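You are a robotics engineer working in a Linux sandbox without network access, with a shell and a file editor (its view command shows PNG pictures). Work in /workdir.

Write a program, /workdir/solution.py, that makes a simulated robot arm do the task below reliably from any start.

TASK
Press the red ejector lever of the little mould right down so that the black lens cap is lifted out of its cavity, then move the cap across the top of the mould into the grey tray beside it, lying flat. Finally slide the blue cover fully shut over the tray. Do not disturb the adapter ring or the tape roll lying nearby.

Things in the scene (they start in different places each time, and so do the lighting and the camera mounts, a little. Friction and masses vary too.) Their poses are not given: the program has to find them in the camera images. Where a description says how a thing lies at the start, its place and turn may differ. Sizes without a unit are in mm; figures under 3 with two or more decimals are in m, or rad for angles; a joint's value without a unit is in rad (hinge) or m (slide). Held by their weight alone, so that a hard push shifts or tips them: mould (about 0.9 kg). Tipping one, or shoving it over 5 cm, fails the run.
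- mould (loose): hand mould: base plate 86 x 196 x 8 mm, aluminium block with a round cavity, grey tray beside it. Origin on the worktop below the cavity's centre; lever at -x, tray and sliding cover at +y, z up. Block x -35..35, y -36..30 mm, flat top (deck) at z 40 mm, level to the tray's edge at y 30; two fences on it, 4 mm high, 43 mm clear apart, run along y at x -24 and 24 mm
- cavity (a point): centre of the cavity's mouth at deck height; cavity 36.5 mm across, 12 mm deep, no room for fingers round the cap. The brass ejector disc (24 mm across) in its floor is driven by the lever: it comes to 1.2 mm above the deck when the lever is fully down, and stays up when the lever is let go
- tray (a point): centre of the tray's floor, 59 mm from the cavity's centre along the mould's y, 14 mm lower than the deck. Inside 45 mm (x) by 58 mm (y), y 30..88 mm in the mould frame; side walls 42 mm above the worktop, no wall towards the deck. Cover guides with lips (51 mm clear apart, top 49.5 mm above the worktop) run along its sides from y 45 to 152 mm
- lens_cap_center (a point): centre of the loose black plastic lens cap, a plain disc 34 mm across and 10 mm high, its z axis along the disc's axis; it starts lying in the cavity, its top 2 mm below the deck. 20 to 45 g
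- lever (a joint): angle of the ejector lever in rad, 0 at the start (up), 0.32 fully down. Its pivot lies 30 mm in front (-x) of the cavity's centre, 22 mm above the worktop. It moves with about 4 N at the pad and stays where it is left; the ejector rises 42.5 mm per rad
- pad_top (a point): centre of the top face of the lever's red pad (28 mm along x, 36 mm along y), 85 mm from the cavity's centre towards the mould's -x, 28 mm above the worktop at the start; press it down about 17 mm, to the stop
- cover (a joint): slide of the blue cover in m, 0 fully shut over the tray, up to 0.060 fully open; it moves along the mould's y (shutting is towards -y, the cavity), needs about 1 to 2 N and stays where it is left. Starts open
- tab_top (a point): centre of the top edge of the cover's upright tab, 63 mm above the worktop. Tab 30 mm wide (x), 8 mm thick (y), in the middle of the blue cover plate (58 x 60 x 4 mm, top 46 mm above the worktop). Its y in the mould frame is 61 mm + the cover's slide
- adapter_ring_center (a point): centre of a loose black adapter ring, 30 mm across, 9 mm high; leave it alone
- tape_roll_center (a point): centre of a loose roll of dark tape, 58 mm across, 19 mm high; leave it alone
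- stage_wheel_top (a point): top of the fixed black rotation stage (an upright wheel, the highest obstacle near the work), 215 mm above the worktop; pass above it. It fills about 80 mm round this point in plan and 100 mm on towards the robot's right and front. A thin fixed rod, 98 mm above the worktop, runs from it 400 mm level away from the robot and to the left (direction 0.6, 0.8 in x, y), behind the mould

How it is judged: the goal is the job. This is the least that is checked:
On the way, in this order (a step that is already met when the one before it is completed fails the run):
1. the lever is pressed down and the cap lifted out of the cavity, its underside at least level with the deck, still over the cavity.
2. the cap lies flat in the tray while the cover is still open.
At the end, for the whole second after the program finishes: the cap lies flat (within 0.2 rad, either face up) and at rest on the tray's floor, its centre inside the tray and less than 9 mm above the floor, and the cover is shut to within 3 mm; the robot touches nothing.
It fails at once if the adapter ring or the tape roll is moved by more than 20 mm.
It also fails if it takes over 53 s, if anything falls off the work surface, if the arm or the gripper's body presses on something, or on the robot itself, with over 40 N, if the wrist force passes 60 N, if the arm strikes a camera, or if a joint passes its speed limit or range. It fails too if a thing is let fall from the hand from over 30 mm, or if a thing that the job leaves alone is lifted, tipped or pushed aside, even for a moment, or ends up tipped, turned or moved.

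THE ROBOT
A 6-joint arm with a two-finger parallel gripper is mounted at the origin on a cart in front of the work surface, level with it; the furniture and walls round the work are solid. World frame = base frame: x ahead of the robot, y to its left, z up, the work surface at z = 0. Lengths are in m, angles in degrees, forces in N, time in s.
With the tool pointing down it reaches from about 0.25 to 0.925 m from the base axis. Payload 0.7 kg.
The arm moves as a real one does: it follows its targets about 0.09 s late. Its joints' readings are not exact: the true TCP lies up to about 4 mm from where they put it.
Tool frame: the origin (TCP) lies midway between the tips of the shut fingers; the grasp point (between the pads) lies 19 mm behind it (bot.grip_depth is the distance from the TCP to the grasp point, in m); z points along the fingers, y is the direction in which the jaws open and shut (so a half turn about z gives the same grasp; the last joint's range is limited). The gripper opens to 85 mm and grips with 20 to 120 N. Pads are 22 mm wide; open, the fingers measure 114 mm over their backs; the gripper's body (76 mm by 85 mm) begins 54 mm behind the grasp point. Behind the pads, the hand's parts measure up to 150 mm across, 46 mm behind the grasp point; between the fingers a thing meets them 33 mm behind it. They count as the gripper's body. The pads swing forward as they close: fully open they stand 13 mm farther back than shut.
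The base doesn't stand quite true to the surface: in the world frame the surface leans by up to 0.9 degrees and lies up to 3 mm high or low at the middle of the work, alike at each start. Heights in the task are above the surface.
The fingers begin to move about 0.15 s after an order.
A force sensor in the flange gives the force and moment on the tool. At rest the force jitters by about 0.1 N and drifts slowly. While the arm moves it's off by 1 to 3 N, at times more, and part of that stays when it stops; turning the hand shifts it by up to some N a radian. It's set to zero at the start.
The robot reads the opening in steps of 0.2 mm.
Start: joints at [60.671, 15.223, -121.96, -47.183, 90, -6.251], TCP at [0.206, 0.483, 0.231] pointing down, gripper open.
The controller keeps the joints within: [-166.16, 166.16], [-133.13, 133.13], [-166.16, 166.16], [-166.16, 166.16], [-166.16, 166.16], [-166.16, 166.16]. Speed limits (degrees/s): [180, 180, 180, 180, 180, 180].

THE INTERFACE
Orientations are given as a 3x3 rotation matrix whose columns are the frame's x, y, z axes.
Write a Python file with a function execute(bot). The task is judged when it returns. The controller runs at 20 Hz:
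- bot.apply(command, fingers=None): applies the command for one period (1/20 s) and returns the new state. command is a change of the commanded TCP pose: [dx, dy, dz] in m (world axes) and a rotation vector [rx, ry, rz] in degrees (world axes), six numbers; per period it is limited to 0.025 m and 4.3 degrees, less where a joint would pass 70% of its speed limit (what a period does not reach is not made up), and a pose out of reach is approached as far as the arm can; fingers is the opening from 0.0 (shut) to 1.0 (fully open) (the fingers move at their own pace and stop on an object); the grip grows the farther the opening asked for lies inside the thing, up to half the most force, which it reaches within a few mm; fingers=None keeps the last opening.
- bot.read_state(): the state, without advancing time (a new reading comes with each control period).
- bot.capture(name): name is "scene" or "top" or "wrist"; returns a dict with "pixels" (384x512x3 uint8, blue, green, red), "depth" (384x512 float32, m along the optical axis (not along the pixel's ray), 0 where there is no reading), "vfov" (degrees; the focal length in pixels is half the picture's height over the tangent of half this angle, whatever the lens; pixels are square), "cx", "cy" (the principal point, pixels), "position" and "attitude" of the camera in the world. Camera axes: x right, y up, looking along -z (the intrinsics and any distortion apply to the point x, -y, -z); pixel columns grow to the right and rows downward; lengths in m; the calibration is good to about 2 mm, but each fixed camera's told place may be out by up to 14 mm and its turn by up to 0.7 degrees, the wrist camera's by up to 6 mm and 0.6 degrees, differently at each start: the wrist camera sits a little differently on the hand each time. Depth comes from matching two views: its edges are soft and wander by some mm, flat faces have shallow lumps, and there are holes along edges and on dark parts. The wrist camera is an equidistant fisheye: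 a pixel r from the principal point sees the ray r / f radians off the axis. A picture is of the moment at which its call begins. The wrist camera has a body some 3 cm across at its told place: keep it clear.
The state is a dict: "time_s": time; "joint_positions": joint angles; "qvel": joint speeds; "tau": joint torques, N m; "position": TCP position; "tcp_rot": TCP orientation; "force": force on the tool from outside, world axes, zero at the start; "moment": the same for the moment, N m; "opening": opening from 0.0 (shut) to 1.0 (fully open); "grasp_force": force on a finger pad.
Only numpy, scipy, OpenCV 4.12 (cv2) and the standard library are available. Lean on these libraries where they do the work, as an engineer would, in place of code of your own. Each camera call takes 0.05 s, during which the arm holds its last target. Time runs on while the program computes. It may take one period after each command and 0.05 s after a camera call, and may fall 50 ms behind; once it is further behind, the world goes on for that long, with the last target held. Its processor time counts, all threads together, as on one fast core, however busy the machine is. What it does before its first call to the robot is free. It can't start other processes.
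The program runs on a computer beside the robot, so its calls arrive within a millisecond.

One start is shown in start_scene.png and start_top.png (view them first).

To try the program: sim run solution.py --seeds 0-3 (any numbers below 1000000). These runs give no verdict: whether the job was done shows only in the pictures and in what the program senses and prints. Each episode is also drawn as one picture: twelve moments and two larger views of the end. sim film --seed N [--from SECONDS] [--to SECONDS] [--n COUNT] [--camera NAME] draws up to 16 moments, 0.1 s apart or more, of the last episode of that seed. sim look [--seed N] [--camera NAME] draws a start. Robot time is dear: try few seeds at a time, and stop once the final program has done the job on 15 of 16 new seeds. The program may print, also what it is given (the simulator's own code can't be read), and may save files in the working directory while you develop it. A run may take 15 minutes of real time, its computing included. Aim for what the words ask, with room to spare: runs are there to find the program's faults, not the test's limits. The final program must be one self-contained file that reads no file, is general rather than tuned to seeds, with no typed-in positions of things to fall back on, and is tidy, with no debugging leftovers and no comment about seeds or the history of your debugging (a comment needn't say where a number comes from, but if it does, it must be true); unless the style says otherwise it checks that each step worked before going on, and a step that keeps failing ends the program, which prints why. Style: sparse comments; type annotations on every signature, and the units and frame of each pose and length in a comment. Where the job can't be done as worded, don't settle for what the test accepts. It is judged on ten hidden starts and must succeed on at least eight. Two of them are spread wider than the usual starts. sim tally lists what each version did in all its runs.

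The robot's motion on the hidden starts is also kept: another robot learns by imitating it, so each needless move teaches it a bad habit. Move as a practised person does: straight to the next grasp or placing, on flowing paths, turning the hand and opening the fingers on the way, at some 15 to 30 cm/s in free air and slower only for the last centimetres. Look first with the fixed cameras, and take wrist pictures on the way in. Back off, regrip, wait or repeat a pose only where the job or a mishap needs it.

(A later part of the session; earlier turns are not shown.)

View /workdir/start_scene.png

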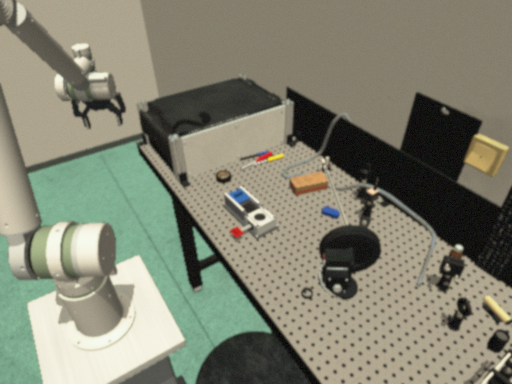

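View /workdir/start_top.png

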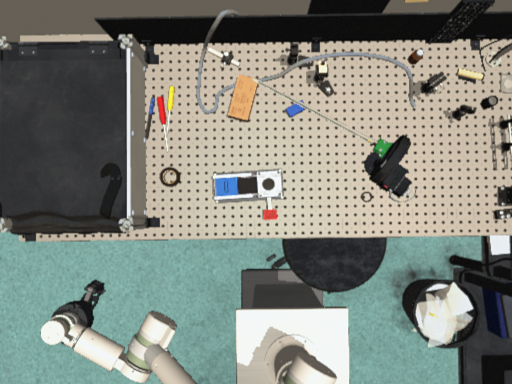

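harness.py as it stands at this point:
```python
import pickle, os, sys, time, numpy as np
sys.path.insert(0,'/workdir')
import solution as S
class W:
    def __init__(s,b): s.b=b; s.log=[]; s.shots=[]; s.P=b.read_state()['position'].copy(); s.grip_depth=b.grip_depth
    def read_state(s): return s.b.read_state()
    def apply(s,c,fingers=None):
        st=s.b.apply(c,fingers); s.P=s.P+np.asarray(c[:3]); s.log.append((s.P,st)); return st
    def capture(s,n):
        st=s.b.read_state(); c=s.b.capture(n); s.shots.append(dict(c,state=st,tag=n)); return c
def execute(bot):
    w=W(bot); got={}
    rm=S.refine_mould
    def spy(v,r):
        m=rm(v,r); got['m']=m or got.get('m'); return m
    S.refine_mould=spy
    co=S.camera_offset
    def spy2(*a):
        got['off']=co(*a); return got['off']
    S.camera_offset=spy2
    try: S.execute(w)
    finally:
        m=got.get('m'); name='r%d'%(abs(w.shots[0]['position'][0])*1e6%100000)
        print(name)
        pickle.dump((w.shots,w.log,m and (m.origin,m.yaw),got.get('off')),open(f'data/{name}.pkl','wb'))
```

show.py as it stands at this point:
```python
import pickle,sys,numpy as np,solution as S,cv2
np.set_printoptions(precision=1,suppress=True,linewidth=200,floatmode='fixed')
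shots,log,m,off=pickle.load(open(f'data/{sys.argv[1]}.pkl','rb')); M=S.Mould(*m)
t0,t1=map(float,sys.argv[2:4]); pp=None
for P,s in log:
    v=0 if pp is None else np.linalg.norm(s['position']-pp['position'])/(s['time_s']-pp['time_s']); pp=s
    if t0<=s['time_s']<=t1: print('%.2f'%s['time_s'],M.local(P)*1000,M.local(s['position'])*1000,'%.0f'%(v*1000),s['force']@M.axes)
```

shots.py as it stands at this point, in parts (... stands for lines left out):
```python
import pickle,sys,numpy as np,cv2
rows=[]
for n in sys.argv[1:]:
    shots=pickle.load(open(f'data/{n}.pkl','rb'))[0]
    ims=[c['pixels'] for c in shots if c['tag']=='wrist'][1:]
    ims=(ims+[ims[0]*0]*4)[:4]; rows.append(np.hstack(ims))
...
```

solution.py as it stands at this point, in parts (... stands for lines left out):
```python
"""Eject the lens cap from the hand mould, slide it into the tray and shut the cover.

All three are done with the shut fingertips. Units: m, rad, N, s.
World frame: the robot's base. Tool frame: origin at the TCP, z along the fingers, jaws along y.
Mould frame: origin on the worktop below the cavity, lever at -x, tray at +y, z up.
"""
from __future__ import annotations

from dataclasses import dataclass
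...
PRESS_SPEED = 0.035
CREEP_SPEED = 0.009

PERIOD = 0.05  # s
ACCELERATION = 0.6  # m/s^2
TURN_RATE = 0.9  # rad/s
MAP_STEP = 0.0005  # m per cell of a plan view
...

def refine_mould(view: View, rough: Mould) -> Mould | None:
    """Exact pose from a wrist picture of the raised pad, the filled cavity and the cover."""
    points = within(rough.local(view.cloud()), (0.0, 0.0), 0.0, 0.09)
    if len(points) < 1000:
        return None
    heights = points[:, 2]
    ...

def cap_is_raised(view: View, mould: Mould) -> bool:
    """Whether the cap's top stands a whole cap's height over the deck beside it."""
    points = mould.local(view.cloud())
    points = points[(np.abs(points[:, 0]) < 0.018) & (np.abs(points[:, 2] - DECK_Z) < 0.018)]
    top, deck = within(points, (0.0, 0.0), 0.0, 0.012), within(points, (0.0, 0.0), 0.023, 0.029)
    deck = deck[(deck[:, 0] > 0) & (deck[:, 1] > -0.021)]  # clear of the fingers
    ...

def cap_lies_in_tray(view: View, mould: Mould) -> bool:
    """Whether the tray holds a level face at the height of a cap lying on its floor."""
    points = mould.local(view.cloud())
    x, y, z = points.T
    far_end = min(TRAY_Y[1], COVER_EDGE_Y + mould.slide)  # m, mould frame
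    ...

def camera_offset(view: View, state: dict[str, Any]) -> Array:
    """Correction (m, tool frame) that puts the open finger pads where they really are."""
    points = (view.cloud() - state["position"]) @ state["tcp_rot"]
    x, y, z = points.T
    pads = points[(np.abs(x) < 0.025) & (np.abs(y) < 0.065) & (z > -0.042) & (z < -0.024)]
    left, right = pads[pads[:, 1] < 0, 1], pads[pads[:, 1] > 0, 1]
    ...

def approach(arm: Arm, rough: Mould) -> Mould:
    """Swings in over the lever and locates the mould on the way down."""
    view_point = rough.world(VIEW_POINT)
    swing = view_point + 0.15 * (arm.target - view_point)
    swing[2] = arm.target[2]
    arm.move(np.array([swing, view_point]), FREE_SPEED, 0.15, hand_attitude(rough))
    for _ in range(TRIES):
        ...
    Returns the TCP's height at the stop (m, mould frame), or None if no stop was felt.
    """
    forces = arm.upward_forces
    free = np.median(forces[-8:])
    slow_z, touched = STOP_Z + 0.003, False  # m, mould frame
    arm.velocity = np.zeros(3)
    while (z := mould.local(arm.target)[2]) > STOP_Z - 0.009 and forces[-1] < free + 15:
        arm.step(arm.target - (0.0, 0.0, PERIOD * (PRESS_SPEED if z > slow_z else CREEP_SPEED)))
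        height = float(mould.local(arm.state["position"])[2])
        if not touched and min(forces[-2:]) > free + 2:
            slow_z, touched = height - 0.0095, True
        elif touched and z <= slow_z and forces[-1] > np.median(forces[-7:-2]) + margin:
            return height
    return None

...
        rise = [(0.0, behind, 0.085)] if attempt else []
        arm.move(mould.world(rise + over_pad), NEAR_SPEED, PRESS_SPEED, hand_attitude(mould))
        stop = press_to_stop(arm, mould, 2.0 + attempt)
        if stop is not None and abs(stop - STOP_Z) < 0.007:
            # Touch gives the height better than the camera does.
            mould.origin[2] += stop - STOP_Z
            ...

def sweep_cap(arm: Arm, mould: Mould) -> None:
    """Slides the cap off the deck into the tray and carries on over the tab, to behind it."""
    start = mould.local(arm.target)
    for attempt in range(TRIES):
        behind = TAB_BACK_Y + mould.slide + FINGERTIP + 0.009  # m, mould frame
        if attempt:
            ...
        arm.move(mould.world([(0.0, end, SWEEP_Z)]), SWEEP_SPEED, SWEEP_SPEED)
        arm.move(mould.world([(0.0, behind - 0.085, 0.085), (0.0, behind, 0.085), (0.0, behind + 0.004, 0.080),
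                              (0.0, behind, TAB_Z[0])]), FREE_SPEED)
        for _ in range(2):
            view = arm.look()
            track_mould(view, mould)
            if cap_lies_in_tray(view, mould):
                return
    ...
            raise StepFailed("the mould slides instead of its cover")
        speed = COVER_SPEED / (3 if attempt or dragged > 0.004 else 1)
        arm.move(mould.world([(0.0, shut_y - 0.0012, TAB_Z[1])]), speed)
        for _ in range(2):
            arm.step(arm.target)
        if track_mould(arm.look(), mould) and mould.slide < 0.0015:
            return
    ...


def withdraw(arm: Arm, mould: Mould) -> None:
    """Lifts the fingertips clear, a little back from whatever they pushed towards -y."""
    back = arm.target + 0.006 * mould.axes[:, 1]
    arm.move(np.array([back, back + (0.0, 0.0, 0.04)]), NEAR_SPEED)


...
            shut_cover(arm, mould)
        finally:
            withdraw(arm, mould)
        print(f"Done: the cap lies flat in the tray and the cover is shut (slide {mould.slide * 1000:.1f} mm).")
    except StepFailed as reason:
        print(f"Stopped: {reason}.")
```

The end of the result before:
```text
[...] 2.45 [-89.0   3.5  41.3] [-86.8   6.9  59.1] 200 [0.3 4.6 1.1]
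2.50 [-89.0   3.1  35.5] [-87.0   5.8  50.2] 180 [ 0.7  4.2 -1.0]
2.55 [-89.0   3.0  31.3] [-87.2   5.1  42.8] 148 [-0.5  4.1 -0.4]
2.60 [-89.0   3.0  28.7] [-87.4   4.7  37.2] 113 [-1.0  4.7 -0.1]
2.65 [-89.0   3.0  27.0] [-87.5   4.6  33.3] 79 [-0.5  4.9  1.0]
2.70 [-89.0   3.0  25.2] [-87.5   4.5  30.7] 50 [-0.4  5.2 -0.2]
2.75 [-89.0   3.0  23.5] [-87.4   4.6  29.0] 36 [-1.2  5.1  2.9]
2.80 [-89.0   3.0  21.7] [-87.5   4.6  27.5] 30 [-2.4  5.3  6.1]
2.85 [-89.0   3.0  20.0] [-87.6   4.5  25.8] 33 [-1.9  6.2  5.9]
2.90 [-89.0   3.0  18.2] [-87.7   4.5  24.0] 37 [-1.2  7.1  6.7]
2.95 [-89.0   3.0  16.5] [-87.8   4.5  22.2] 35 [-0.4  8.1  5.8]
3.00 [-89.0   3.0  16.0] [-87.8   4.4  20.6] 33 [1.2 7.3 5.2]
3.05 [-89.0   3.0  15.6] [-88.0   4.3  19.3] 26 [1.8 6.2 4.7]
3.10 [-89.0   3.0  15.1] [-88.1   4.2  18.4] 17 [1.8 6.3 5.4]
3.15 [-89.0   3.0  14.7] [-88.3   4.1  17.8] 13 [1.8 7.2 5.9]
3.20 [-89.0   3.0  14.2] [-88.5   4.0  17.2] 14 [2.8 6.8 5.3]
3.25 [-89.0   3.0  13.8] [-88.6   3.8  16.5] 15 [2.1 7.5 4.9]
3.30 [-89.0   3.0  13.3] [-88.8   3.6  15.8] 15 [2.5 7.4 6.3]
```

```bash
cd /workdir; python3 - <<'E'
s=open('solution.py').read()
def rep(a,b):
    global s
    assert s.count(a)==1,a
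    s=s.replace(a,b)
rep('''            slow_z, touched = height - 0.0095, True
        elif touched and z <= slow_z and forces[-1] > np.median(forces[-7:-2]) + margin:
''','''            slow_z, touched = max(height - 0.010, STOP_Z + 0.002), True
        elif z <= slow_z and forces[-1] > max(np.median(forces[-7:-2]), free + LEVER_FORCE) + margin:
''')
rep('''PERIOD = 0.05  # s
''','''LEVER_FORCE = 4.0  # N
PERIOD = 0.05  # s
''')
open('solution.py','w').write(s)
E
cat > exp4.py <<'E'
import sys; sys.path.insert(0,'/workdir')
import harness, solution as S, numpy as np
ps=S.press_to_stop; n=[0,0]
def press(a,m,g):
    n[0]+=1
    if n[0]==1:
        a.move(m.world([(S.PRESS_X,0,.017)]),.035); r=None
    else: r=ps(a,m,g)
    print('press',n[0],r); return r
S.press_to_stop=press
mv=S.Arm.move
def move(self,c,speed,end_speed=0.0,attitude=None):
    if speed==S.SWEEP_SPEED and end_speed==S.SWEEP_SPEED:
        n[1]+=1; print('sweep',n[1])
        if n[1]==1:
            d=c[0]-self.target; d[2]=0; d/=np.linalg.norm(d)
            mv(self,c-0.021*d,.06); return mv(self,np.array([self.target-.004*d+(0,0,.03)]),.1)
    return mv(self,c,speed,end_speed,attitude)
S.Arm.move=move
execute=harness.execute
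E
sim run exp4.py --seeds 9
```

```text
seed 9: ran (12.75 s)
  peaks (forces smoothed over 0.04 s; joint_speed as a share of its limit): {'wrist_N': 9.43, 'joint_speed': 0.31}
  printed:
    press 1 None
    press 2 0.011576556869874587
    sweep 1
    Done: the cap lies flat in the tray and the cover is shut (slide -0.0 mm).
    r26392
seed 9 drawn, picture: /workdir/pics/film_20_9.png
1 run
```

```bash
cd /workdir; sed -i 's/c-0.021\*d/c-0.030*d/; s/(0,0,.03)/(0,0,.04)/' exp4.py; sim run exp4.py --seeds 10 | tee o.txt; cat > shots.py <<'E'
import pickle,sys,numpy as np,cv2
rows=[]
for n in sys.argv[1:]:
    shots=pickle.load(open(f'data/{n}.pkl','rb'))[0]
    ims=[c['pixels'] for c in shots if c['tag']=='wrist'][1:]
    ims=(ims+[ims[0]*0]*8)[:8]; rows+=[np.hstack(ims[:4]),np.hstack(ims[4:])]
cv2.imwrite('a.png',np.vstack(rows))
E
python3 shots.py r26392 $(grep -o 'r[0-9]\{3,\}' o.txt)
```

View /workdir/a.png

```text
seed 10: ran (15.25 s)
  peaks (forces smoothed over 0.04 s; joint_speed as a share of its limit): {'wrist_N': 9.22, 'joint_speed': 0.27}
  printed:
    press 1 None
    press 2 0.011943448264910787
    sweep 1
    sweep 2
    Done: the cap lies flat in the tray and the cover is shut (slide 0.0 mm).
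    r36964
seed 10 drawn, picture: /workdir/pics/film_21_10.png
1 run
```

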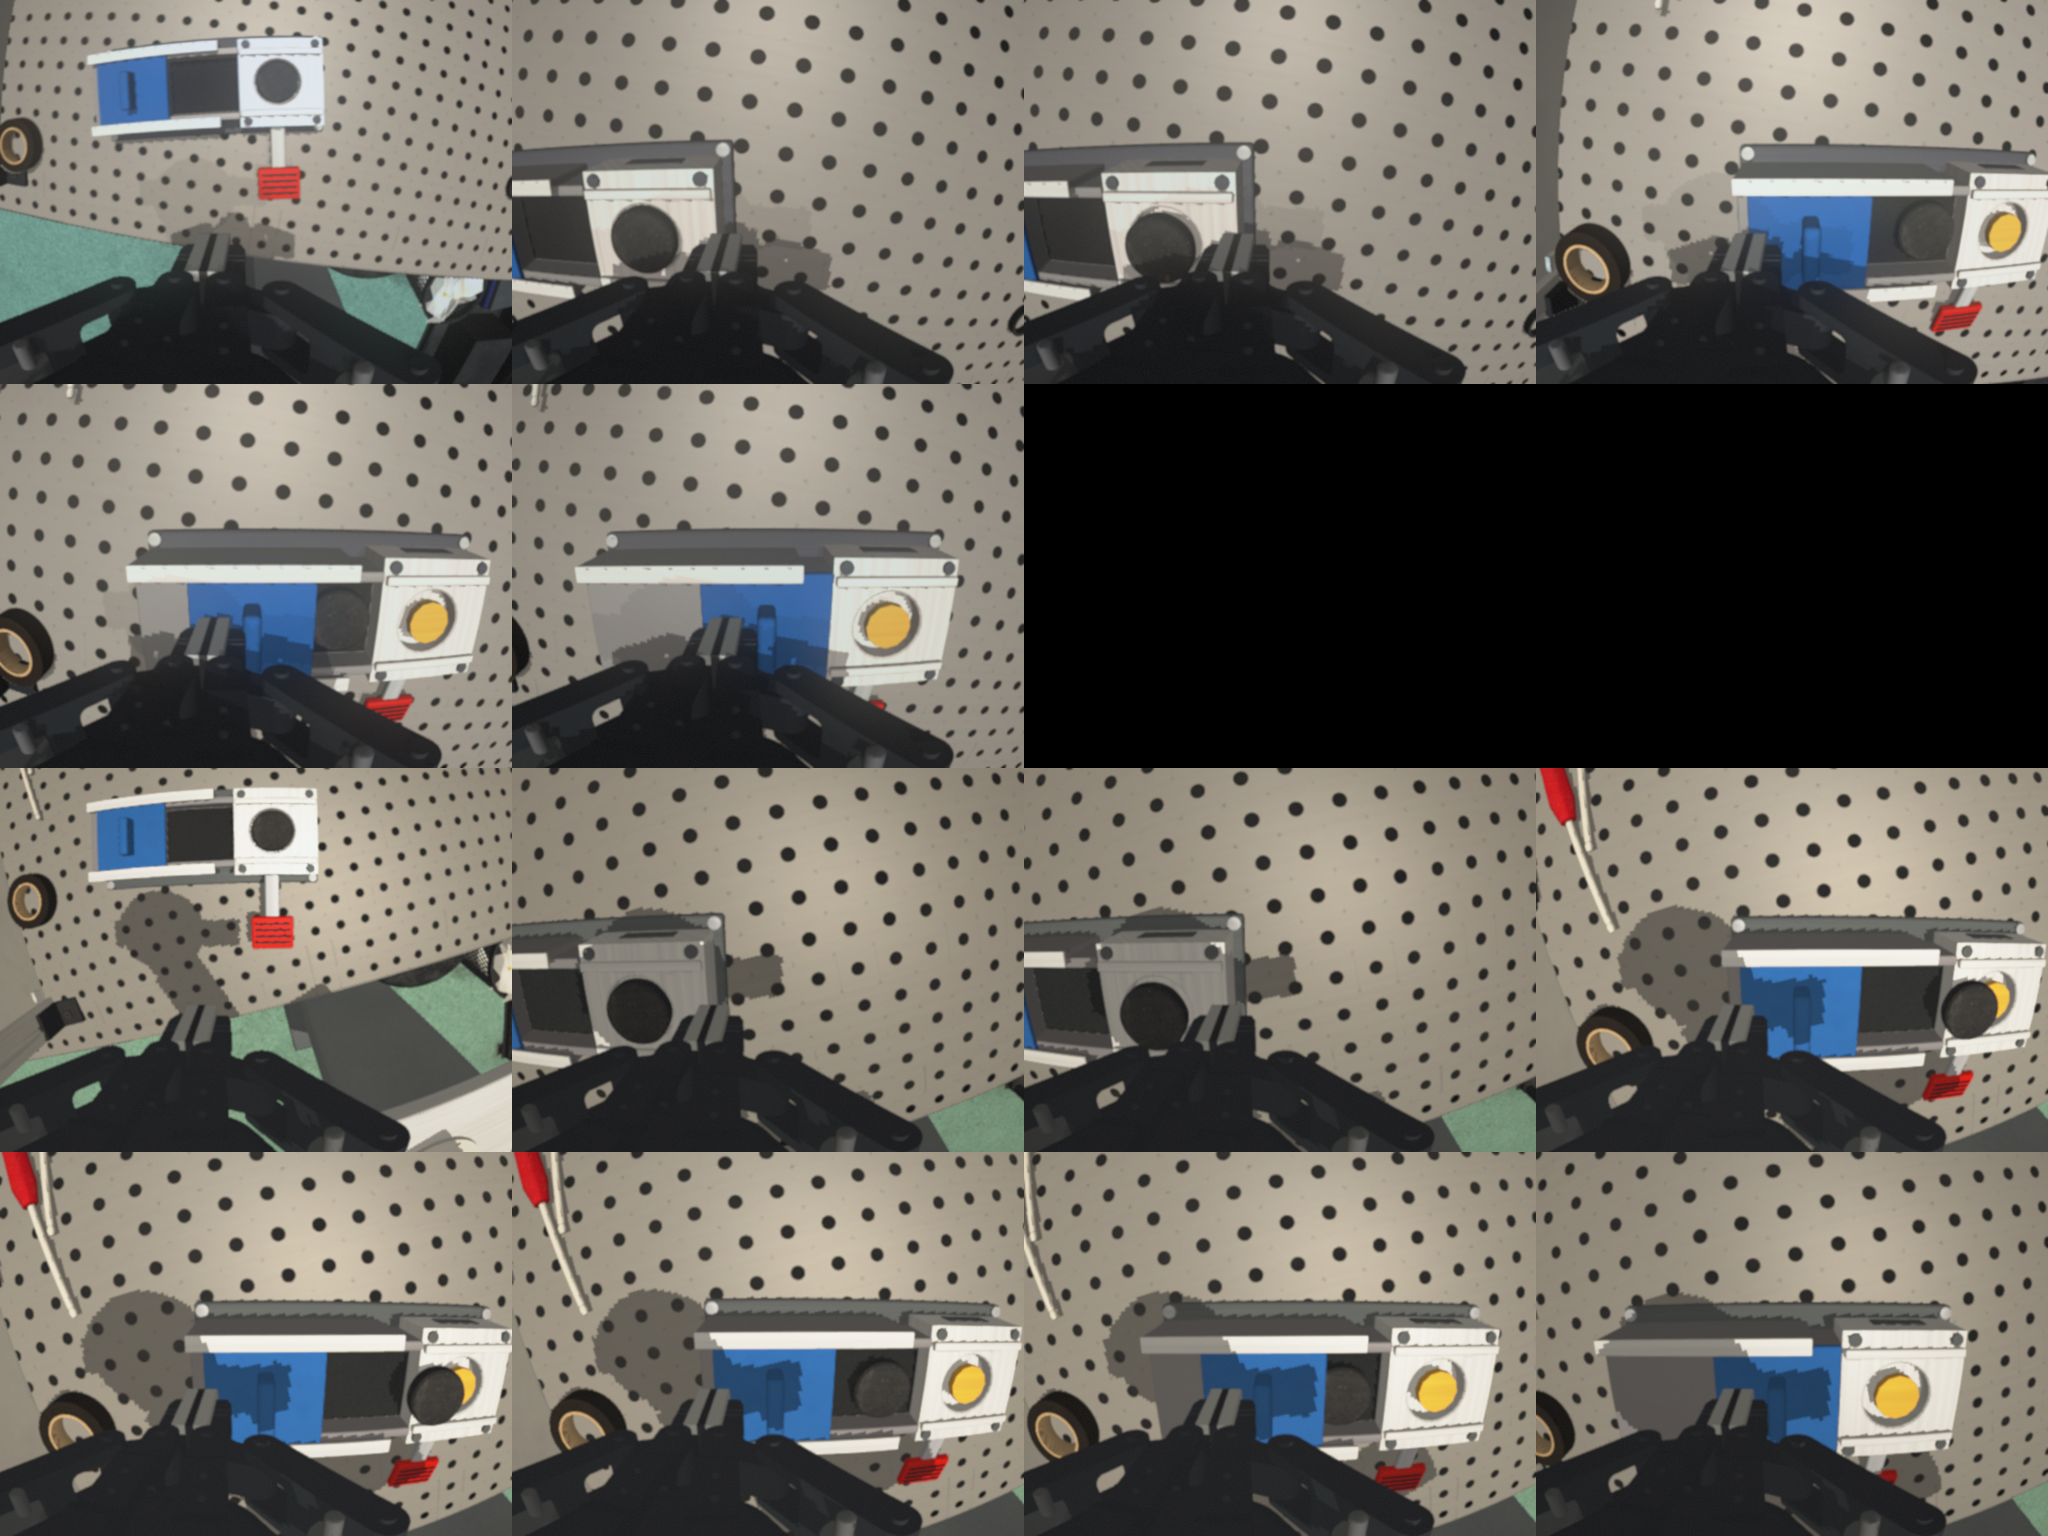

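```bash
cd /workdir; python3 - <<'E'
s=open('solution.py').read()
def rep(a,b):
    global s
    assert s.count(a)==1,a
    s=s.replace(a,b)
rep('''(slide {mould.slide * 1000:.1f} mm).")''','''(seen {mould.slide * 1000:+.1f} mm).")''')
rep('''    view_point = rough.world(VIEW_POINT)
    swing = view_point + 0.15 * (arm.target - view_point)
''','''    view_point = rough.world(VIEW_POINT)  # m, world frame
    swing = view_point + 0.15 * (arm.target - view_point)  # m, world frame
''')
rep("    start = mould.local(arm.target)\n","    start = mould.local(arm.target)  # m, mould frame\n")
rep("    back = arm.target + 0.006 * mould.axes[:, 1]\n","    back = arm.target + 0.006 * mould.axes[:, 1]  # m, world frame\n")
rep('''    """Lifts the fingertips clear, a little back from whatever they pushed towards -y."""''','''    """Backs the fingertips off the tab and lifts them clear."""''')
rep("    free = np.median(forces[-8:])\n","    free = np.median(forces[-8:])  # N\n")
rep('''    points = within(rough.local(view.cloud()), (0.0, 0.0), 0.0, 0.09)
''','''    points = within(rough.local(view.cloud()), (0.0, 0.0), 0.0, 0.09)  # m, rough mould frame
''')
rep('''    points = mould.local(view.cloud())
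    points = points[(np''','''    points = mould.local(view.cloud())  # m, mould frame
    points = points[(np''')
rep('''    points = mould.local(view.cloud())
    x, y, z''','''    points = mould.local(view.cloud())  # m, mould frame
    x, y, z''')
rep('''@ state["tcp_rot"]
''','''@ state["tcp_rot"]  # m, tool frame
''')
rep('''World frame: the robot's base. Tool''','''World frame: the robot's base. Tool''')
rep('''Mould frame: origin on the worktop below the cavity, lever at -x, tray at +y, z up.
''','''Mould frame: origin on the worktop below the cavity, lever at -x, tray at +y, z up.
Places passed to `Mould.world` or `View.plan` are in m in the mould frame.
''')
rep('''    arm.velocity = np.zeros(3)
    while''','''    arm.velocity = np.zeros(3)  # the next curve starts from rest
    while''')
rep('''        for _ in range(2):
            arm.step(arm.target)
''','''        for _ in range(2):  # the arm lags its target
            arm.step(arm.target)
''')
rep('''        if stop is not None and abs(stop - STOP_Z) < 0.007:''','''        if stop is not None and abs(stop - STOP_Z) < 0.006:''')
open('solution.py','w').write(s)
E
sed -n 255,420p solution.py; awk 'length>120' solution.py; sim run solution.py --seeds 100-107
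```

```text
    return len(discs) == 1 and slide is not None


def cap_is_raised(view: View, mould: Mould) -> bool:
    """Whether the cap's top stands a whole cap's height over the deck beside it."""
    points = mould.local(view.cloud())  # m, mould frame
    points = points[(np.abs(points[:, 0]) < 0.018) & (np.abs(points[:, 2] - DECK_Z) < 0.018)]
    top, deck = within(points, (0.0, 0.0), 0.0, 0.012), within(points, (0.0, 0.0), 0.023, 0.029)
    deck = deck[(deck[:, 0] > 0) & (deck[:, 1] > -0.021)]  # clear of the fingers
    if min(len(top), len(deck)) < 20:
        return False
    return bool(np.median(top[:, 2]) - np.median(deck[:, 2]) > CAP_HEIGHT)


def cap_lies_in_tray(view: View, mould: Mould) -> bool:
    """Whether the tray holds a level face at the height of a cap lying on its floor."""
    points = mould.local(view.cloud())  # m, mould frame
    x, y, z = points.T
    far_end = min(TRAY_Y[1], COVER_EDGE_Y + mould.slide)  # m, mould frame
    raised = points[(np.abs(x) < 0.019) & (y > TRAY_Y[0] + 0.003) & (y < far_end - 0.004)
                    & (z > TRAY_FLOOR_Z + 0.004) & (z < TRAY_FLOOR_Z + 0.040)]
    if len(raised) < 100:
        return False
    centre = np.median(raised, axis=0)
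    face = within(raised, centre, 0.0, 0.011)
    if len(face) < 50:
        return False
    plane, *_ = np.linalg.lstsq(np.c_[face[:, :2] - centre[:2], np.ones(len(face))], face[:, 2], rcond=None)
    return bool(np.hypot(*plane[:2]) < 0.15 and abs(plane[2] - TRAY_FLOOR_Z - CAP_HEIGHT) < 0.004)


def camera_offset(view: View, state: dict[str, Any]) -> Array:
    """Correction (m, tool frame) that puts the open finger pads where they really are."""
    points = (view.cloud() - state["position"]) @ state["tcp_rot"]  # m, tool frame
    x, y, z = points.T
    pads = points[(np.abs(x) < 0.025) & (np.abs(y) < 0.065) & (z > -0.042) & (z < -0.024)]
    left, right = pads[pads[:, 1] < 0, 1], pads[pads[:, 1] > 0, 1]
    if min(len(left), len(right)) < 50:
        raise StepFailed("the wrist camera does not see the fingers")
    middle = (np.percentile(left, 70) + np.percentile(right, 15)) / 2  # between the inner faces
    side = np.percentile(pads[:, 0], 85) - PAD_HALF_WIDTH
    face = z[(np.abs(x - side) < 0.009) & (np.abs(y - middle + OPEN_PAD_Y) < 0.001) & (z > -0.07) & (z < 0)]
    return -np.array([side, middle, np.percentile(face, 10) - OPEN_PAD_TOP_Z])


class Arm:
    """Keeps the commanded TCP pose and moves it along smooth curves, with the fingers shut."""

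    def __init__(self, bot: Any) -> None:
        self.bot = bot
        self.state = bot.read_state()
        self.target = self.state["position"].copy()  # m, world frame
        self.attitude = Rotation.from_matrix(self.state["tcp_rot"])  # tool frame in the world frame
        self.velocity = np.zeros(3)  # m/s, world frame
        self.camera_offset = np.zeros(3)  # m, tool frame
        self.upward_forces: list[float] = []  # N, one per period

    def step(self, target: Array, attitude: Rotation | None = None) -> None:
        """One period towards a TCP place (m, world frame)."""
        attitude = self.attitude if attitude is None else attitude
        turn = (attitude * self.attitude.inv()).as_rotvec(degrees=True)
        self.state = self.bot.apply(np.r_[target - self.target, turn], 0.0)
        self.target, self.attitude = target, attitude
        self.upward_forces.append(float(self.state["force"][2]))

    def look(self) -> View:
        return View(self.bot.capture("wrist"), True, self.state["tcp_rot"] @ self.camera_offset)

    def move(self, controls: Array, speed: float, end_speed: float = 0.0, attitude: Rotation | None = None) -> None:
        """Flows on along a Bezier curve with these further control points (m, world frame; m/s)."""
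        start_speed = float(np.linalg.norm(self.velocity))
        lead = [self.target + 0.15 * self.velocity] if start_speed > 0 else []
        bezier = BPoly(np.vstack([self.target, *lead, controls])[:, None], [0, 1])
        u = np.linspace(0, 1, 200)
        path, tangent, bend = bezier(u), bezier(u, 1), bezier(u, 2)
        rate = np.linalg.norm(tangent, axis=1) + 1e-9
        way = cumulative_trapezoid(rate, u, initial=0)
        curvature = np.linalg.norm(np.cross(tangent, bend), axis=1) / rate ** 3
        # Squared speed limits along the way, then the fastest profile that accelerates gently under them.
        limits = np.minimum(speed ** 2, 2 * ACCELERATION / (curvature + 1e-6))
        limits[[0, -1]] = max(start_speed, 0.005) ** 2, max(end_speed, 0.005) ** 2
        speeds = np.sqrt((limits + 2 * ACCELERATION * np.abs(way[:, None] - way)).min(axis=1))
        times = np.r_[0, np.cumsum(2 * np.diff(way) / (speeds[1:] + speeds[:-1]))]
        start = self.attitude
        turn = np.zeros(3) if attitude is None else (attitude * start.inv()).as_rotvec()
        duration = max(times[-1], np.linalg.norm(turn) / TURN_RATE)
        for share in np.linspace(0, 1, max(2, round(duration / PERIOD)) + 1)[1:]:
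            place = np.array([np.interp(share * times[-1], times, axis) for axis in path.T])
            self.step(place, Rotation.from_rotvec(turn * share ** 2 * (3 - 2 * share)) * start)
        self.velocity = tangent[-1] / rate[-1] * end_speed


def hand_attitude(mould: Mould) -> Rotation:
    """Fingers down, jaws along the mould's y, camera on the side away from the lever."""
    return Rotation.from_matrix(mould.axes @ np.diag([1.0, -1.0, -1.0]))


def survey(arm: Arm) -> Mould:
    for name in ("top", "scene") * TRIES:
        mould = find_mould(View(arm.bot.capture(name), False))
        if mould is not None:
            return mould
    raise StepFailed("the fixed cameras do not show the mould")


def approach(arm: Arm, rough: Mould) -> Mould:
    """Swings in over the lever and locates the mould on the way down."""
    view_point = rough.world(VIEW_POINT)  # m, world frame
    swing = view_point + 0.15 * (arm.target - view_point)  # m, world frame
    swing[2] = arm.target[2]
    arm.move(np.array([swing, view_point]), FREE_SPEED, 0.15, hand_attitude(rough))
    for _ in range(TRIES):
        mould = refine_mould(arm.look(), rough)
        if mould is not None:
            return mould
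        arm.move(np.array([arm.target + (0.0, 0.0, 0.04)]), NEAR_SPEED)
    raise StepFailed("the wrist camera does not show the lever, the cavity and the cover")


def press_to_stop(arm: Arm, mould: Mould, margin: float) -> float | None:
    """Pushes down until the force exceeds the lever's own by `margin` (N).

    Returns the TCP's height at the stop (m, mould frame), or None if no stop was felt.
    """
    forces = arm.upward_forces
    free = np.median(forces[-8:])  # N
    slow_z, touched = STOP_Z + 0.003, False  # m, mould frame
    arm.velocity = np.zeros(3)  # the next curve starts from rest
    while (z := mould.local(arm.target)[2]) > STOP_Z - 0.009 and forces[-1] < free + 15:
        arm.step(arm.target - (0.0, 0.0, PERIOD * (PRESS_SPEED if z > slow_z else CREEP_SPEED)))
        height = float(mould.local(arm.state["position"])[2])
        if not touched and min(forces[-2:]) > free + 2:
            slow_z, touched = max(height - 0.010, STOP_Z + 0.002), True
        elif z <= slow_z and forces[-1] > max(np.median(forces[-7:-2]), free + LEVER_FORCE) + margin:
            return height
    return None


def eject_cap(arm: Arm, mould: Mould) -> None:
    """Presses the lever right down and brings the fingertips down behind the raised cap."""
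    behind = -CAVITY_RADIUS - FINGERTIP - 0.009  # m, mould frame
    over_pad = [(PRESS_X, 0.0, 0.075), (PRESS_X, 0.0, PAD[2] + 0.006)]  # m, mould frame
    for attempt in range(TRIES):
        rise = [(0.0, behind, 0.085)] if attempt else []
        arm.move(mould.world(rise + over_pad), NEAR_SPEED, PRESS_SPEED, hand_attitude(mould))
        stop = press_to_stop(arm, mould, 2.0 + attempt)
        if stop is not None and abs(stop - STOP_Z) < 0.006:
            # Touch gives the height better than the camera does.
            mould.origin[2] += stop - STOP_Z
            arm.camera_offset[2] -= stop - STOP_Z
        arm.move(mould.world([(PRESS_X, 0.0, 0.075), (-0.04, behind, 0.085), (0.0, behind - 0.004, 0.070),
                              (0.0, behind, SWEEP_Z)]), FREE_SPEED)
        if cap_is_raised(arm.look(), mould):
            return
    raise StepFailed("the lever does not lift the cap out of the cavity")


def sweep_cap(arm: Arm, mould: Mould) -> None:
    """Slides the cap off the deck into the tray and carries on over the tab, to behind it."""
    start = mould.local(arm.target)  # m, mould frame
    for attempt in range(TRIES):
        behind = TAB_BACK_Y + mould.slide + FINGERTIP + 0.009  # m, mould frame
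        if attempt:
            arm.move(mould.world([(0.0, behind + 0.005, 0.115), (0.0, start[1], 0.115), start]), FREE_SPEED)
        end = TRAY_Y[0] + 0.007 + 0.005 * attempt - FINGERTIP  # m, mould frame
        arm.move(mould.world([(0.0, end, SWEEP_Z)]), SWEEP_SPEED, SWEEP_SPEED)
seed 100: ran (9.6 s)
  peaks (forces smoothed over 0.04 s; joint_speed as a share of its limit): {'wrist_N': 8.95, 'joint_speed': 0.29}
  printed:
    Done: the cap lies flat in the tray and the cover is shut (seen +0.3 mm).
seed 101: ran (10.1 s)
  peaks (forces smoothed over 0.04 s; joint_speed as a share of its limit): {'wrist_N': 8.65, 'joint_speed': 0.31}
  printed:
    Done: the cap lies flat in the tray and the cover is shut (seen +0.1 mm).
seed 102: ran (9.6 s)
  peaks (forces smoothed over 0.04 s; joint_speed as a share of its limit): {'wrist_N': 8.76, 'joint_speed': 0.28}
  printed:
    Done: the cap lies flat in the tray and the cover is shut (seen +0.1 mm).
seed 103: ran (9.9 s)
  peaks (forces smoothed over 0.04 s; joint_speed as a share of its limit): {'wrist_N': 8.83, 'joint_speed': 0.37}
  printed:
    Done: the cap lies flat in the tray and the cover is shut (seen +0.3 mm).
seed 104: ran (9.8 s)
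  peaks (forces smoothed over 0.04 s; joint_speed as a share of its limit): {'wrist_N': 8.52, 'joint_speed': 0.23}
  printed:
    Done: the cap lies flat in the tray and the cover is shut (seen +0.2 mm).
seed 105: ran (9.6 s)
  peaks (forces smoothed over 0.04 s; joint_speed as a share of its limit): {'wrist_N': 9.03, 'joint_speed': 0.31}
  printed:
    Done: the cap lies flat in the tray and the cover is shut (seen +0.1 mm).
seed 106: ran (10.05 s)
  peaks (forces smoothed over 0.04 s; joint_speed as a share of its limit): {'wrist_N': 8.69, 'joint_speed': 0.36}
  printed:
    Done: the cap lies flat in the tray and the cover is shut (seen -0.4 mm).
seed 107: ran (10.25 s)
  peaks (forces smoothed over 0.04 s; joint_speed as a share of its limit): {'wrist_N': 27.02, 'joint_speed': 0.32}
  printed:
    Stopped: the cover is not seen to shut (2.3 mm left).
seed 100 drawn, picture: /workdir/pics/film_29_100.png
seed 101 drawn, picture: /workdir/pics/film_29_101.png
seed 102 drawn, picture: /workdir/pics/film_29_102.png
seed 103 drawn, picture: /workdir/pics/film_29_103.png
seed 104 drawn, picture: /workdir/pics/film_29_104.png
seed 105 drawn, picture: /workdir/pics/film_29_105.png
seed 106 drawn, picture: /workdir/pics/film_29_106.png
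seed 107 drawn, picture: /workdir/pics/film_29_107.png
8 run
```

View /workdir/pics/film_29_107.png

```bash
cd /workdir; sim run harness.py --seeds 107 | tee o.txt; n=$(grep -o 'r[0-9]\{3,\}' o.txt); python3 shots.py $n; python3 show.py $n 2 10
```

View /workdir/a.png

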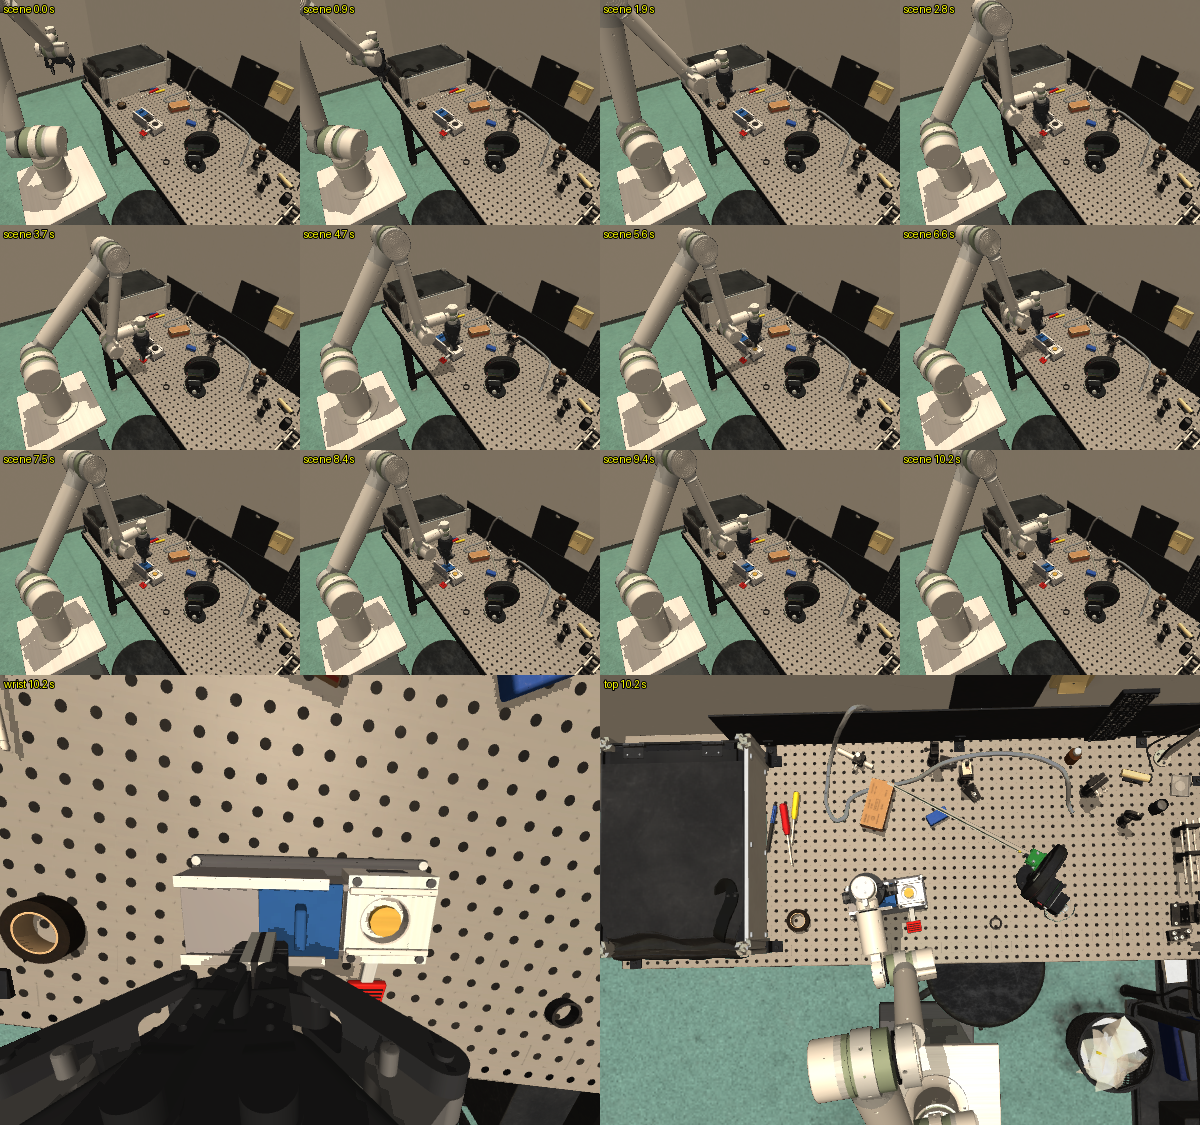

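```text
seed 107: ran (9.75 s)
  peaks (forces smoothed over 0.04 s; joint_speed as a share of its limit): {'wrist_N': 14.4, 'joint_speed': 0.32}
  printed:
    Done: the cap lies flat in the tray and the cover is shut (seen -0.4 mm).
    r21202
seed 107 drawn, picture: /workdir/pics/film_30_107.png
1 run
2.00 [-102.4   30.8  172.7] [-107.5   50.3  187.2] 280 [-1.9  0.2  1.0]
2.05 [-99.5  21.6 166.6] [-104.1   38.6  181.4] 270 [-1.3 -1.0  1.3]
2.10 [-97.2  14.2 160.7] [-101.0   28.2  175.2] 249 [-2.4 -2.0  1.9]
2.15 [-95.4   8.4 155.0] [-98.3  19.4 169.2] 221 [-2.9  0.1  0.8]
2.25 [-94.0   4.5 148.7] [-95.0   8.5 159.1] 152 [-3.3  1.6  1.0]
2.30 [-92.9   1.9 140.2] [-93.5   6.0 155.9] 87 [-1.6  1.5  2.4]
2.35 [-91.9   0.3 130.5] [-91.6   3.3 150.7] 123 [-1.5  2.0  2.4]
2.40 [-91.2  -0.5 120.6] [-90.2   1.2 142.7] 168 [-2.1 -0.0  0.6]
2.45 [-90.5  -0.9 110.8] [-89.4  -0.2 132.9] 198 [-1.7 -0.6  1.2]
2.50 [-90.0  -0.9 100.9] [-88.9  -0.9 122.6] 207 [-2.3  0.1  0.3]
2.55 [-89.6  -0.8  91.0] [-88.4  -1.1 112.4] 205 [-0.9 -1.0 -0.4]
2.60 [-89.3  -0.5  81.1] [-87.9  -1.2 102.3] 202 [-1.9  0.2 -1.0]
2.65 [-89.0  -0.1  71.2] [-87.5  -1.3  92.3] 200 [-2.5  0.3  0.8]
2.70 [-88.8   0.3  61.5] [-87.1  -1.4  82.3] 199 [-2.7  1.3  1.6]
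2.75 [-88.6   0.6  53.2] [-86.9  -1.4  72.5] 197 [-2.1  2.2  0.5]
2.80 [-88.6   0.8  46.3] [-86.9  -1.4  63.1] 188 [-0.9  0.8 -0.9]
2.85 [-88.5   0.9  40.9] [-87.1  -1.4  54.7] 167 [ 0.0 -1.9  1.0]
2.90 [-88.5   0.9  37.0] [-87.3  -1.4  47.9] 137 [-0.7  0.1 -0.3]
2.95 [-88.5   0.9  34.5] [-87.4  -1.3  42.7] 105 [-1.9 -0.4 -0.2]
3.00 [-88.5   0.9  32.7] [-87.5  -1.3  39.0] 74 [-0.9  0.4  0.1]
3.05 [-88.5   0.9  31.0] [-87.5  -1.3  36.5] 50 [-1.8  0.2  0.6]
3.10 [-88.5   0.9  29.2] [-87.4  -1.3  34.6] 38 [-1.4 -0.0  0.1]
3.15 [-88.5   0.9  27.5] [-87.4  -1.3  32.8] 35 [-2.5  1.1  0.2]
3.20 [-88.5   0.9  25.7] [-87.5  -1.0  30.9] 39 [-1.3  0.6  0.9]
3.25 [-88.5   0.9  24.0] [-87.7  -0.6  28.9] 41 [-2.3  0.7  0.6]
3.30 [-88.5   0.9  22.2] [-87.7  -0.3  27.1] 36 [-3.2 -1.1  5.8]
3.35 [-88.5   0.9  20.5] [-87.8  -0.1  25.3] 37 [-2.4 -1.3  6.8]
3.40 [-88.5   0.9  18.7] [-87.9   0.1  23.5] 37 [-2.0 -1.4  5.9]
3.45 [-88.5   0.9  17.0] [-88.0   0.2  21.7] 36 [-0.5 -1.3  5.6]
3.50 [-88.5   0.9  15.2] [-88.0   0.3  20.0] 34 [-0.2 -1.7  5.0]
3.55 [-88.5   0.9  14.8] [-88.2   0.5  18.3] 34 [ 1.3 -1.0  5.5]
3.60 [-88.5   0.9  14.3] [-88.4   0.6  16.9] 29 [1.1 0.5 6.1]
3.65 [-88.5   0.9  13.9] [-88.6   0.7  16.1] 17 [1.3 0.8 5.3]
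3.70 [-88.5   0.9  13.4] [-88.7   0.8  15.5] 11 [0.6 0.8 4.9]
3.75 [-88.5   0.9  13.0] [-88.9   0.9  15.0] 11 [1.2 0.9 5.6]
3.80 [-88.5   0.9  12.5] [-89.1   1.0  14.5] 12 [1.0 0.8 6.3]
3.85 [-88.5   0.9  12.1] [-89.2   1.1  13.9] 12 [1.6 0.6 6.2]
3.90 [-88.5   0.9  11.6] [-89.4   1.2  13.3] 12 [1.3 0.7 5.9]
3.95 [-88.5   0.9  11.2] [-89.4   1.3  12.8] 10 [1.7 0.2 5.6]
4.00 [-88.5   0.9  10.7] [-89.5   1.3  12.4] 8 [1.0 1.0 7.6]
4.05 [-88.5   0.9  10.3] [-89.4   1.3  12.1] 6 [-1.2  0.6 10.1]
4.10 [-88.5   0.9  11.4] [-89.5   1.3  11.7] 9 [-1.2  0.7  9.8]
4.15 [-88.4   0.9  13.8] [-89.5   1.3  11.6] 1 [-1.1  1.0 10.6]
4.20 [-88.2   0.7  17.6] [-89.6   1.3  11.9] 5 [1.3 0.2 6.8]
4.25 [-87.7   0.3  23.0] [-90.5   1.5  13.0] 29 [-0.8  0.9  0.0]
4.30 [-86.5  -0.6  29.7] [-91.5   1.7  15.7] 58 [-1.2  0.5 -1.6]
4.35 [-84.3  -2.2  37.6] [-91.4   1.7  20.9] 102 [-2.7  0.2 -1.1]
4.40 [-80.6  -4.9  46.2] [-90.2   1.4  27.6] 137 [-2.6 -0.3 -0.3]
4.45 [-74.6  -9.0  54.9] [-87.3   0.5  35.4] 169 [-2.2  1.3 -0.2]
4.50 [-66.3 -14.3  62.6] [-82.6  -2.0  44.0] 202 [-2.3  2.5  0.1]
4.55 [-55.9 -20.4  68.2] [-75.4  -6.1  52.6] 237 [-1.8 -0.7 -2.1]
4.60 [-44.1 -26.5  71.3] [-65.9 -11.4  60.2] 267 [-1.2 -0.1 -0.1]
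4.65 [-32.6 -31.8  71.6] [-54.5 -17.4  65.9] 282 [ 1.0 -1.3  1.0]
4.70 [-22.2 -35.8  69.7] [-42.4 -23.3  69.0] 276 [ 0.4 -0.7 -1.6]
4.75 [-13.5 -38.5  66.2] [-30.6 -28.4  70.5] 259 [-0.8 -0.4 -1.5]
4.80 [ -6.7 -39.9  61.6] [-20.0 -32.2  69.8] 226 [-0.9 -1.0  1.8]
4.85 [ -2.2 -40.4  56.4] [-11.7 -34.6  66.5] 185 [-1.5  0.5  1.6]
4.90 [  0.2 -40.2  51.7] [ -5.9 -36.1  61.5] 155 [-0.6  0.1  1.7]
4.95 [  1.2 -39.8  47.9] [ -3.1 -36.7  55.5] 133 [-0.1 -0.2  0.5]
5.00 [  1.5 -39.5  45.5] [ -1.7 -37.1  50.2] 109 [-1.4 -0.1  0.5]
5.05 [  1.5 -39.3  44.5] [ -0.9 -37.3  46.4] 78 [-1.4 -0.0 -0.2]
5.15 [  1.5 -38.3  44.5] [ -0.3 -37.4  43.5] 30 [-1.1  0.7  0.2]
5.20 [  1.5 -35.9  44.5] [  0.1 -37.5  43.8] 11 [-0.8  0.7  0.4]
5.25 [  1.5 -31.9  44.5] [  0.4 -37.4  44.0] 7 [-1.6 -0.1  1.1]
5.30 [  1.5 -26.5  44.5] [  0.9 -35.6  44.1] 37 [-1.7 -0.5  0.4]
5.35 [  1.5 -19.7  44.5] [  1.7 -31.8  44.4] 78 [-1.1 -1.0 -0.6]
5.40 [  1.5 -12.2  44.5] [  2.8 -26.1  44.7] 115 [ 0.8 -0.8 -0.6]
5.45 [ 1.5 -4.8 44.5] [  3.7 -19.0  44.9] 143 [-0.5 -0.3  0.4]
5.50 [ 1.5  2.6 44.5] [  3.7 -11.1  44.8] 159 [-0.8 -1.1  0.6]
5.55 [ 1.5 10.1 44.5] [ 3.2 -2.9 44.4] 163 [-2.1 -0.4  0.4]
5.60 [ 1.5 17.5 44.5] [ 2.6  5.1 44.0] 161 [-2.7  0.4 -0.8]
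5.65 [ 1.5 24.9 44.5] [ 2.2 12.9 43.8] 157 [-2.9  0.1 -0.2]
5.70 [ 1.5 32.2 46.1] [ 1.9 20.6 43.7] 154 [-0.7 -1.4 -1.0]
5.75 [ 1.5 40.1 50.5] [ 2.0 28.1 44.6] 151 [-2.3 -0.8 -0.5]
5.80 [ 1.5 49.0 56.1] [ 2.1 35.6 47.3] 161 [-1.9 -1.5 -1.8]
5.85 [ 1.5 59.6 62.2] [ 1.6 43.9 51.5] 186 [-1.4 -0.0 -1.4]
5.90 [ 1.5 72.0 68.0] [ 0.9 53.3 57.0] 219 [-1.5 -1.0 -1.4]
5.95 [ 1.5 85.5 72.8] [-0.2 64.4 62.8] 250 [ 1.4 -0.4 -0.6]
6.00 [ 1.5 98.8 76.1] [-0.9 76.9 68.2] 273 [-0.3 -0.5  1.1]
6.05 [  1.5 110.7  77.7] [-0.8 90.1 73.0] 281 [-2.4  0.5 -0.4]
6.10 [  1.5 121.2  78.0] [ -0.6 102.9  76.3] 266 [-1.9  0.7  0.3]
6.15 [  1.5 130.0  77.0] [ -0.5 114.6  77.9] 237 [ 0.3  0.9 -1.6]
6.20 [  1.5 136.9  74.3] [ -0.4 124.8  78.5] 204 [-1.2 -0.4 -1.4]
6.25 [  1.5 140.9  70.2] [ -0.1 133.2  78.5] 167 [-0.4  1.3  1.2]
6.30 [  1.5 142.2  64.8] [ -0.0 139.1  76.1] 129 [-3.4  1.1  1.1]
6.35 [  1.5 142.0  60.6] [  0.5 142.4  71.8] 108 [-2.0  1.7  1.4]
6.40 [  1.5 141.6  58.0] [  0.5 143.2  66.3] 112 [-2.2  0.7  1.0]
6.45 [  1.5 141.4  57.0] [  0.2 143.2  61.3] 100 [-1.4 -0.5  0.2]
6.55 [  1.5 140.4  56.9] [ -0.2 143.1  56.6] 47 [-1.6 -0.1 -0.6]
6.60 [  1.5 138.0  56.7] [  0.0 143.1  56.6] 5 [-0.6  1.0  0.2]
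6.65 [  1.4 135.2  56.5] [  0.6 142.1  56.9] 24 [-0.1  1.7  0.0]
6.70 [  1.4 132.5  56.3] [  1.5 139.8  57.2] 49 [-1.9  1.5  0.3]
6.75 [  1.3 129.7  56.0] [  2.5 136.8  57.5] 63 [-1.8  0.7 -0.5]
6.80 [  1.3 126.9  55.8] [  3.5 133.6  57.8] 68 [-0.8  0.9  0.6]
6.85 [  1.3 124.2  55.6] [  4.2 130.4  58.0] 66 [-1.3  1.2  1.0]
6.90 [  1.2 121.4  55.4] [  4.2 127.2  57.9] 63 [-0.0  0.5  2.3]
6.95 [  1.2 118.6  55.1] [  4.0 124.2  57.8] 60 [-0.7  1.2  2.1]
7.00 [  1.2 115.9  54.9] [  3.9 121.3  57.7] 59 [-1.3  1.6  3.8]
7.05 [  1.1 113.1  54.7] [  3.8 118.3  57.5] 59 [-1.3  2.4  5.9]
7.10 [  1.1 110.4  54.5] [  3.8 115.4  57.4] 58 [-1.4  2.9  7.8]
7.15 [  1.0 107.6  54.2] [  3.8 112.6  57.2] 57 [-2.4  3.6  9.6]
7.20 [  1.0 104.8  54.0] [  3.8 109.8  57.1] 56 [-3.3  2.7 10.3]
7.30 [  1.0 102.1  53.8] [  3.7 105.3  57.0] 45 [-4.2  2.1 13.3]
7.35 [ 0.9 99.4 53.5] [  3.7 103.8  56.9] 32 [-4.8  2.4 13.5]
7.40 [ 0.9 96.7 53.2] [  3.7 101.6  56.8] 43 [-0.6  2.4  3.2]
7.45 [ 0.8 94.0 52.9] [ 3.0 99.0 55.7] 59 [-1.7  1.6  1.3]
7.50 [ 0.8 91.3 52.6] [ 2.3 96.2 54.7] 60 [-0.2  1.3  2.1]
7.55 [ 0.7 88.6 52.3] [ 1.9 93.4 54.0] 58 [-0.3  1.2  2.7]
7.60 [ 0.7 85.9 52.0] [ 1.6 90.6 53.4] 57 [-0.8  1.6  2.9]
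7.65 [ 0.6 83.2 51.7] [ 1.4 87.9 53.0] 56 [-1.0  3.1  1.6]
7.70 [ 0.6 80.5 51.4] [ 1.2 85.2 52.6] 55 [-0.7  3.5  2.6]
7.75 [ 0.5 78.1 51.1] [ 0.9 82.4 52.1] 55 [-0.6  2.9  1.1]
7.80 [ 0.5 77.2 51.0] [ 0.6 79.9 51.6] 52 [-1.2  1.3  0.4]
7.85 [ 0.5 77.2 51.0] [ 0.5 78.0 51.3] 38 [-0.1  1.4  1.2]
7.90 [ 0.5 77.2 51.0] [ 0.5 77.2 51.2] 17 [-0.4  1.5  1.6]
8.00 [ 0.5 78.1 51.3] [ 0.5 77.0 51.2] 1 [-0.3  1.2  1.2]
8.05 [ 0.5 79.7 53.3] [ 0.5 77.0 51.2] 0 [-0.9  1.2  1.3]
8.10 [ 0.5 81.0 57.3] [ 0.4 77.0 51.2] 1 [-0.2  0.9  0.2]
8.15 [ 0.5 81.9 62.9] [-0.7 77.5 52.0] 27 [-0.8 -0.5 -1.1]
8.20 [ 0.5 82.6 70.2] [-1.8 78.4 55.2] 71 [-1.1 -1.1 -1.4]
8.25 [ 0.5 82.9 77.5] [-2.5 79.5 61.0] 119 [-2.4  0.3 -1.6]
8.30 [ 0.5 83.1 83.2] [-3.2 80.2 68.0] 142 [-1.2  0.7 -0.2]
8.35 [ 0.5 83.1 87.4] [-3.3 80.6 75.1] 141 [-2.5  0.1 -1.2]
8.40 [ 0.5 83.2 90.0] [-2.8 80.8 81.1] 121 [-1.9 -0.3  0.0]
8.45 [ 0.5 83.2 91.0] [-2.2 81.0 85.6] 91 [-1.3 -1.0  1.1]
```

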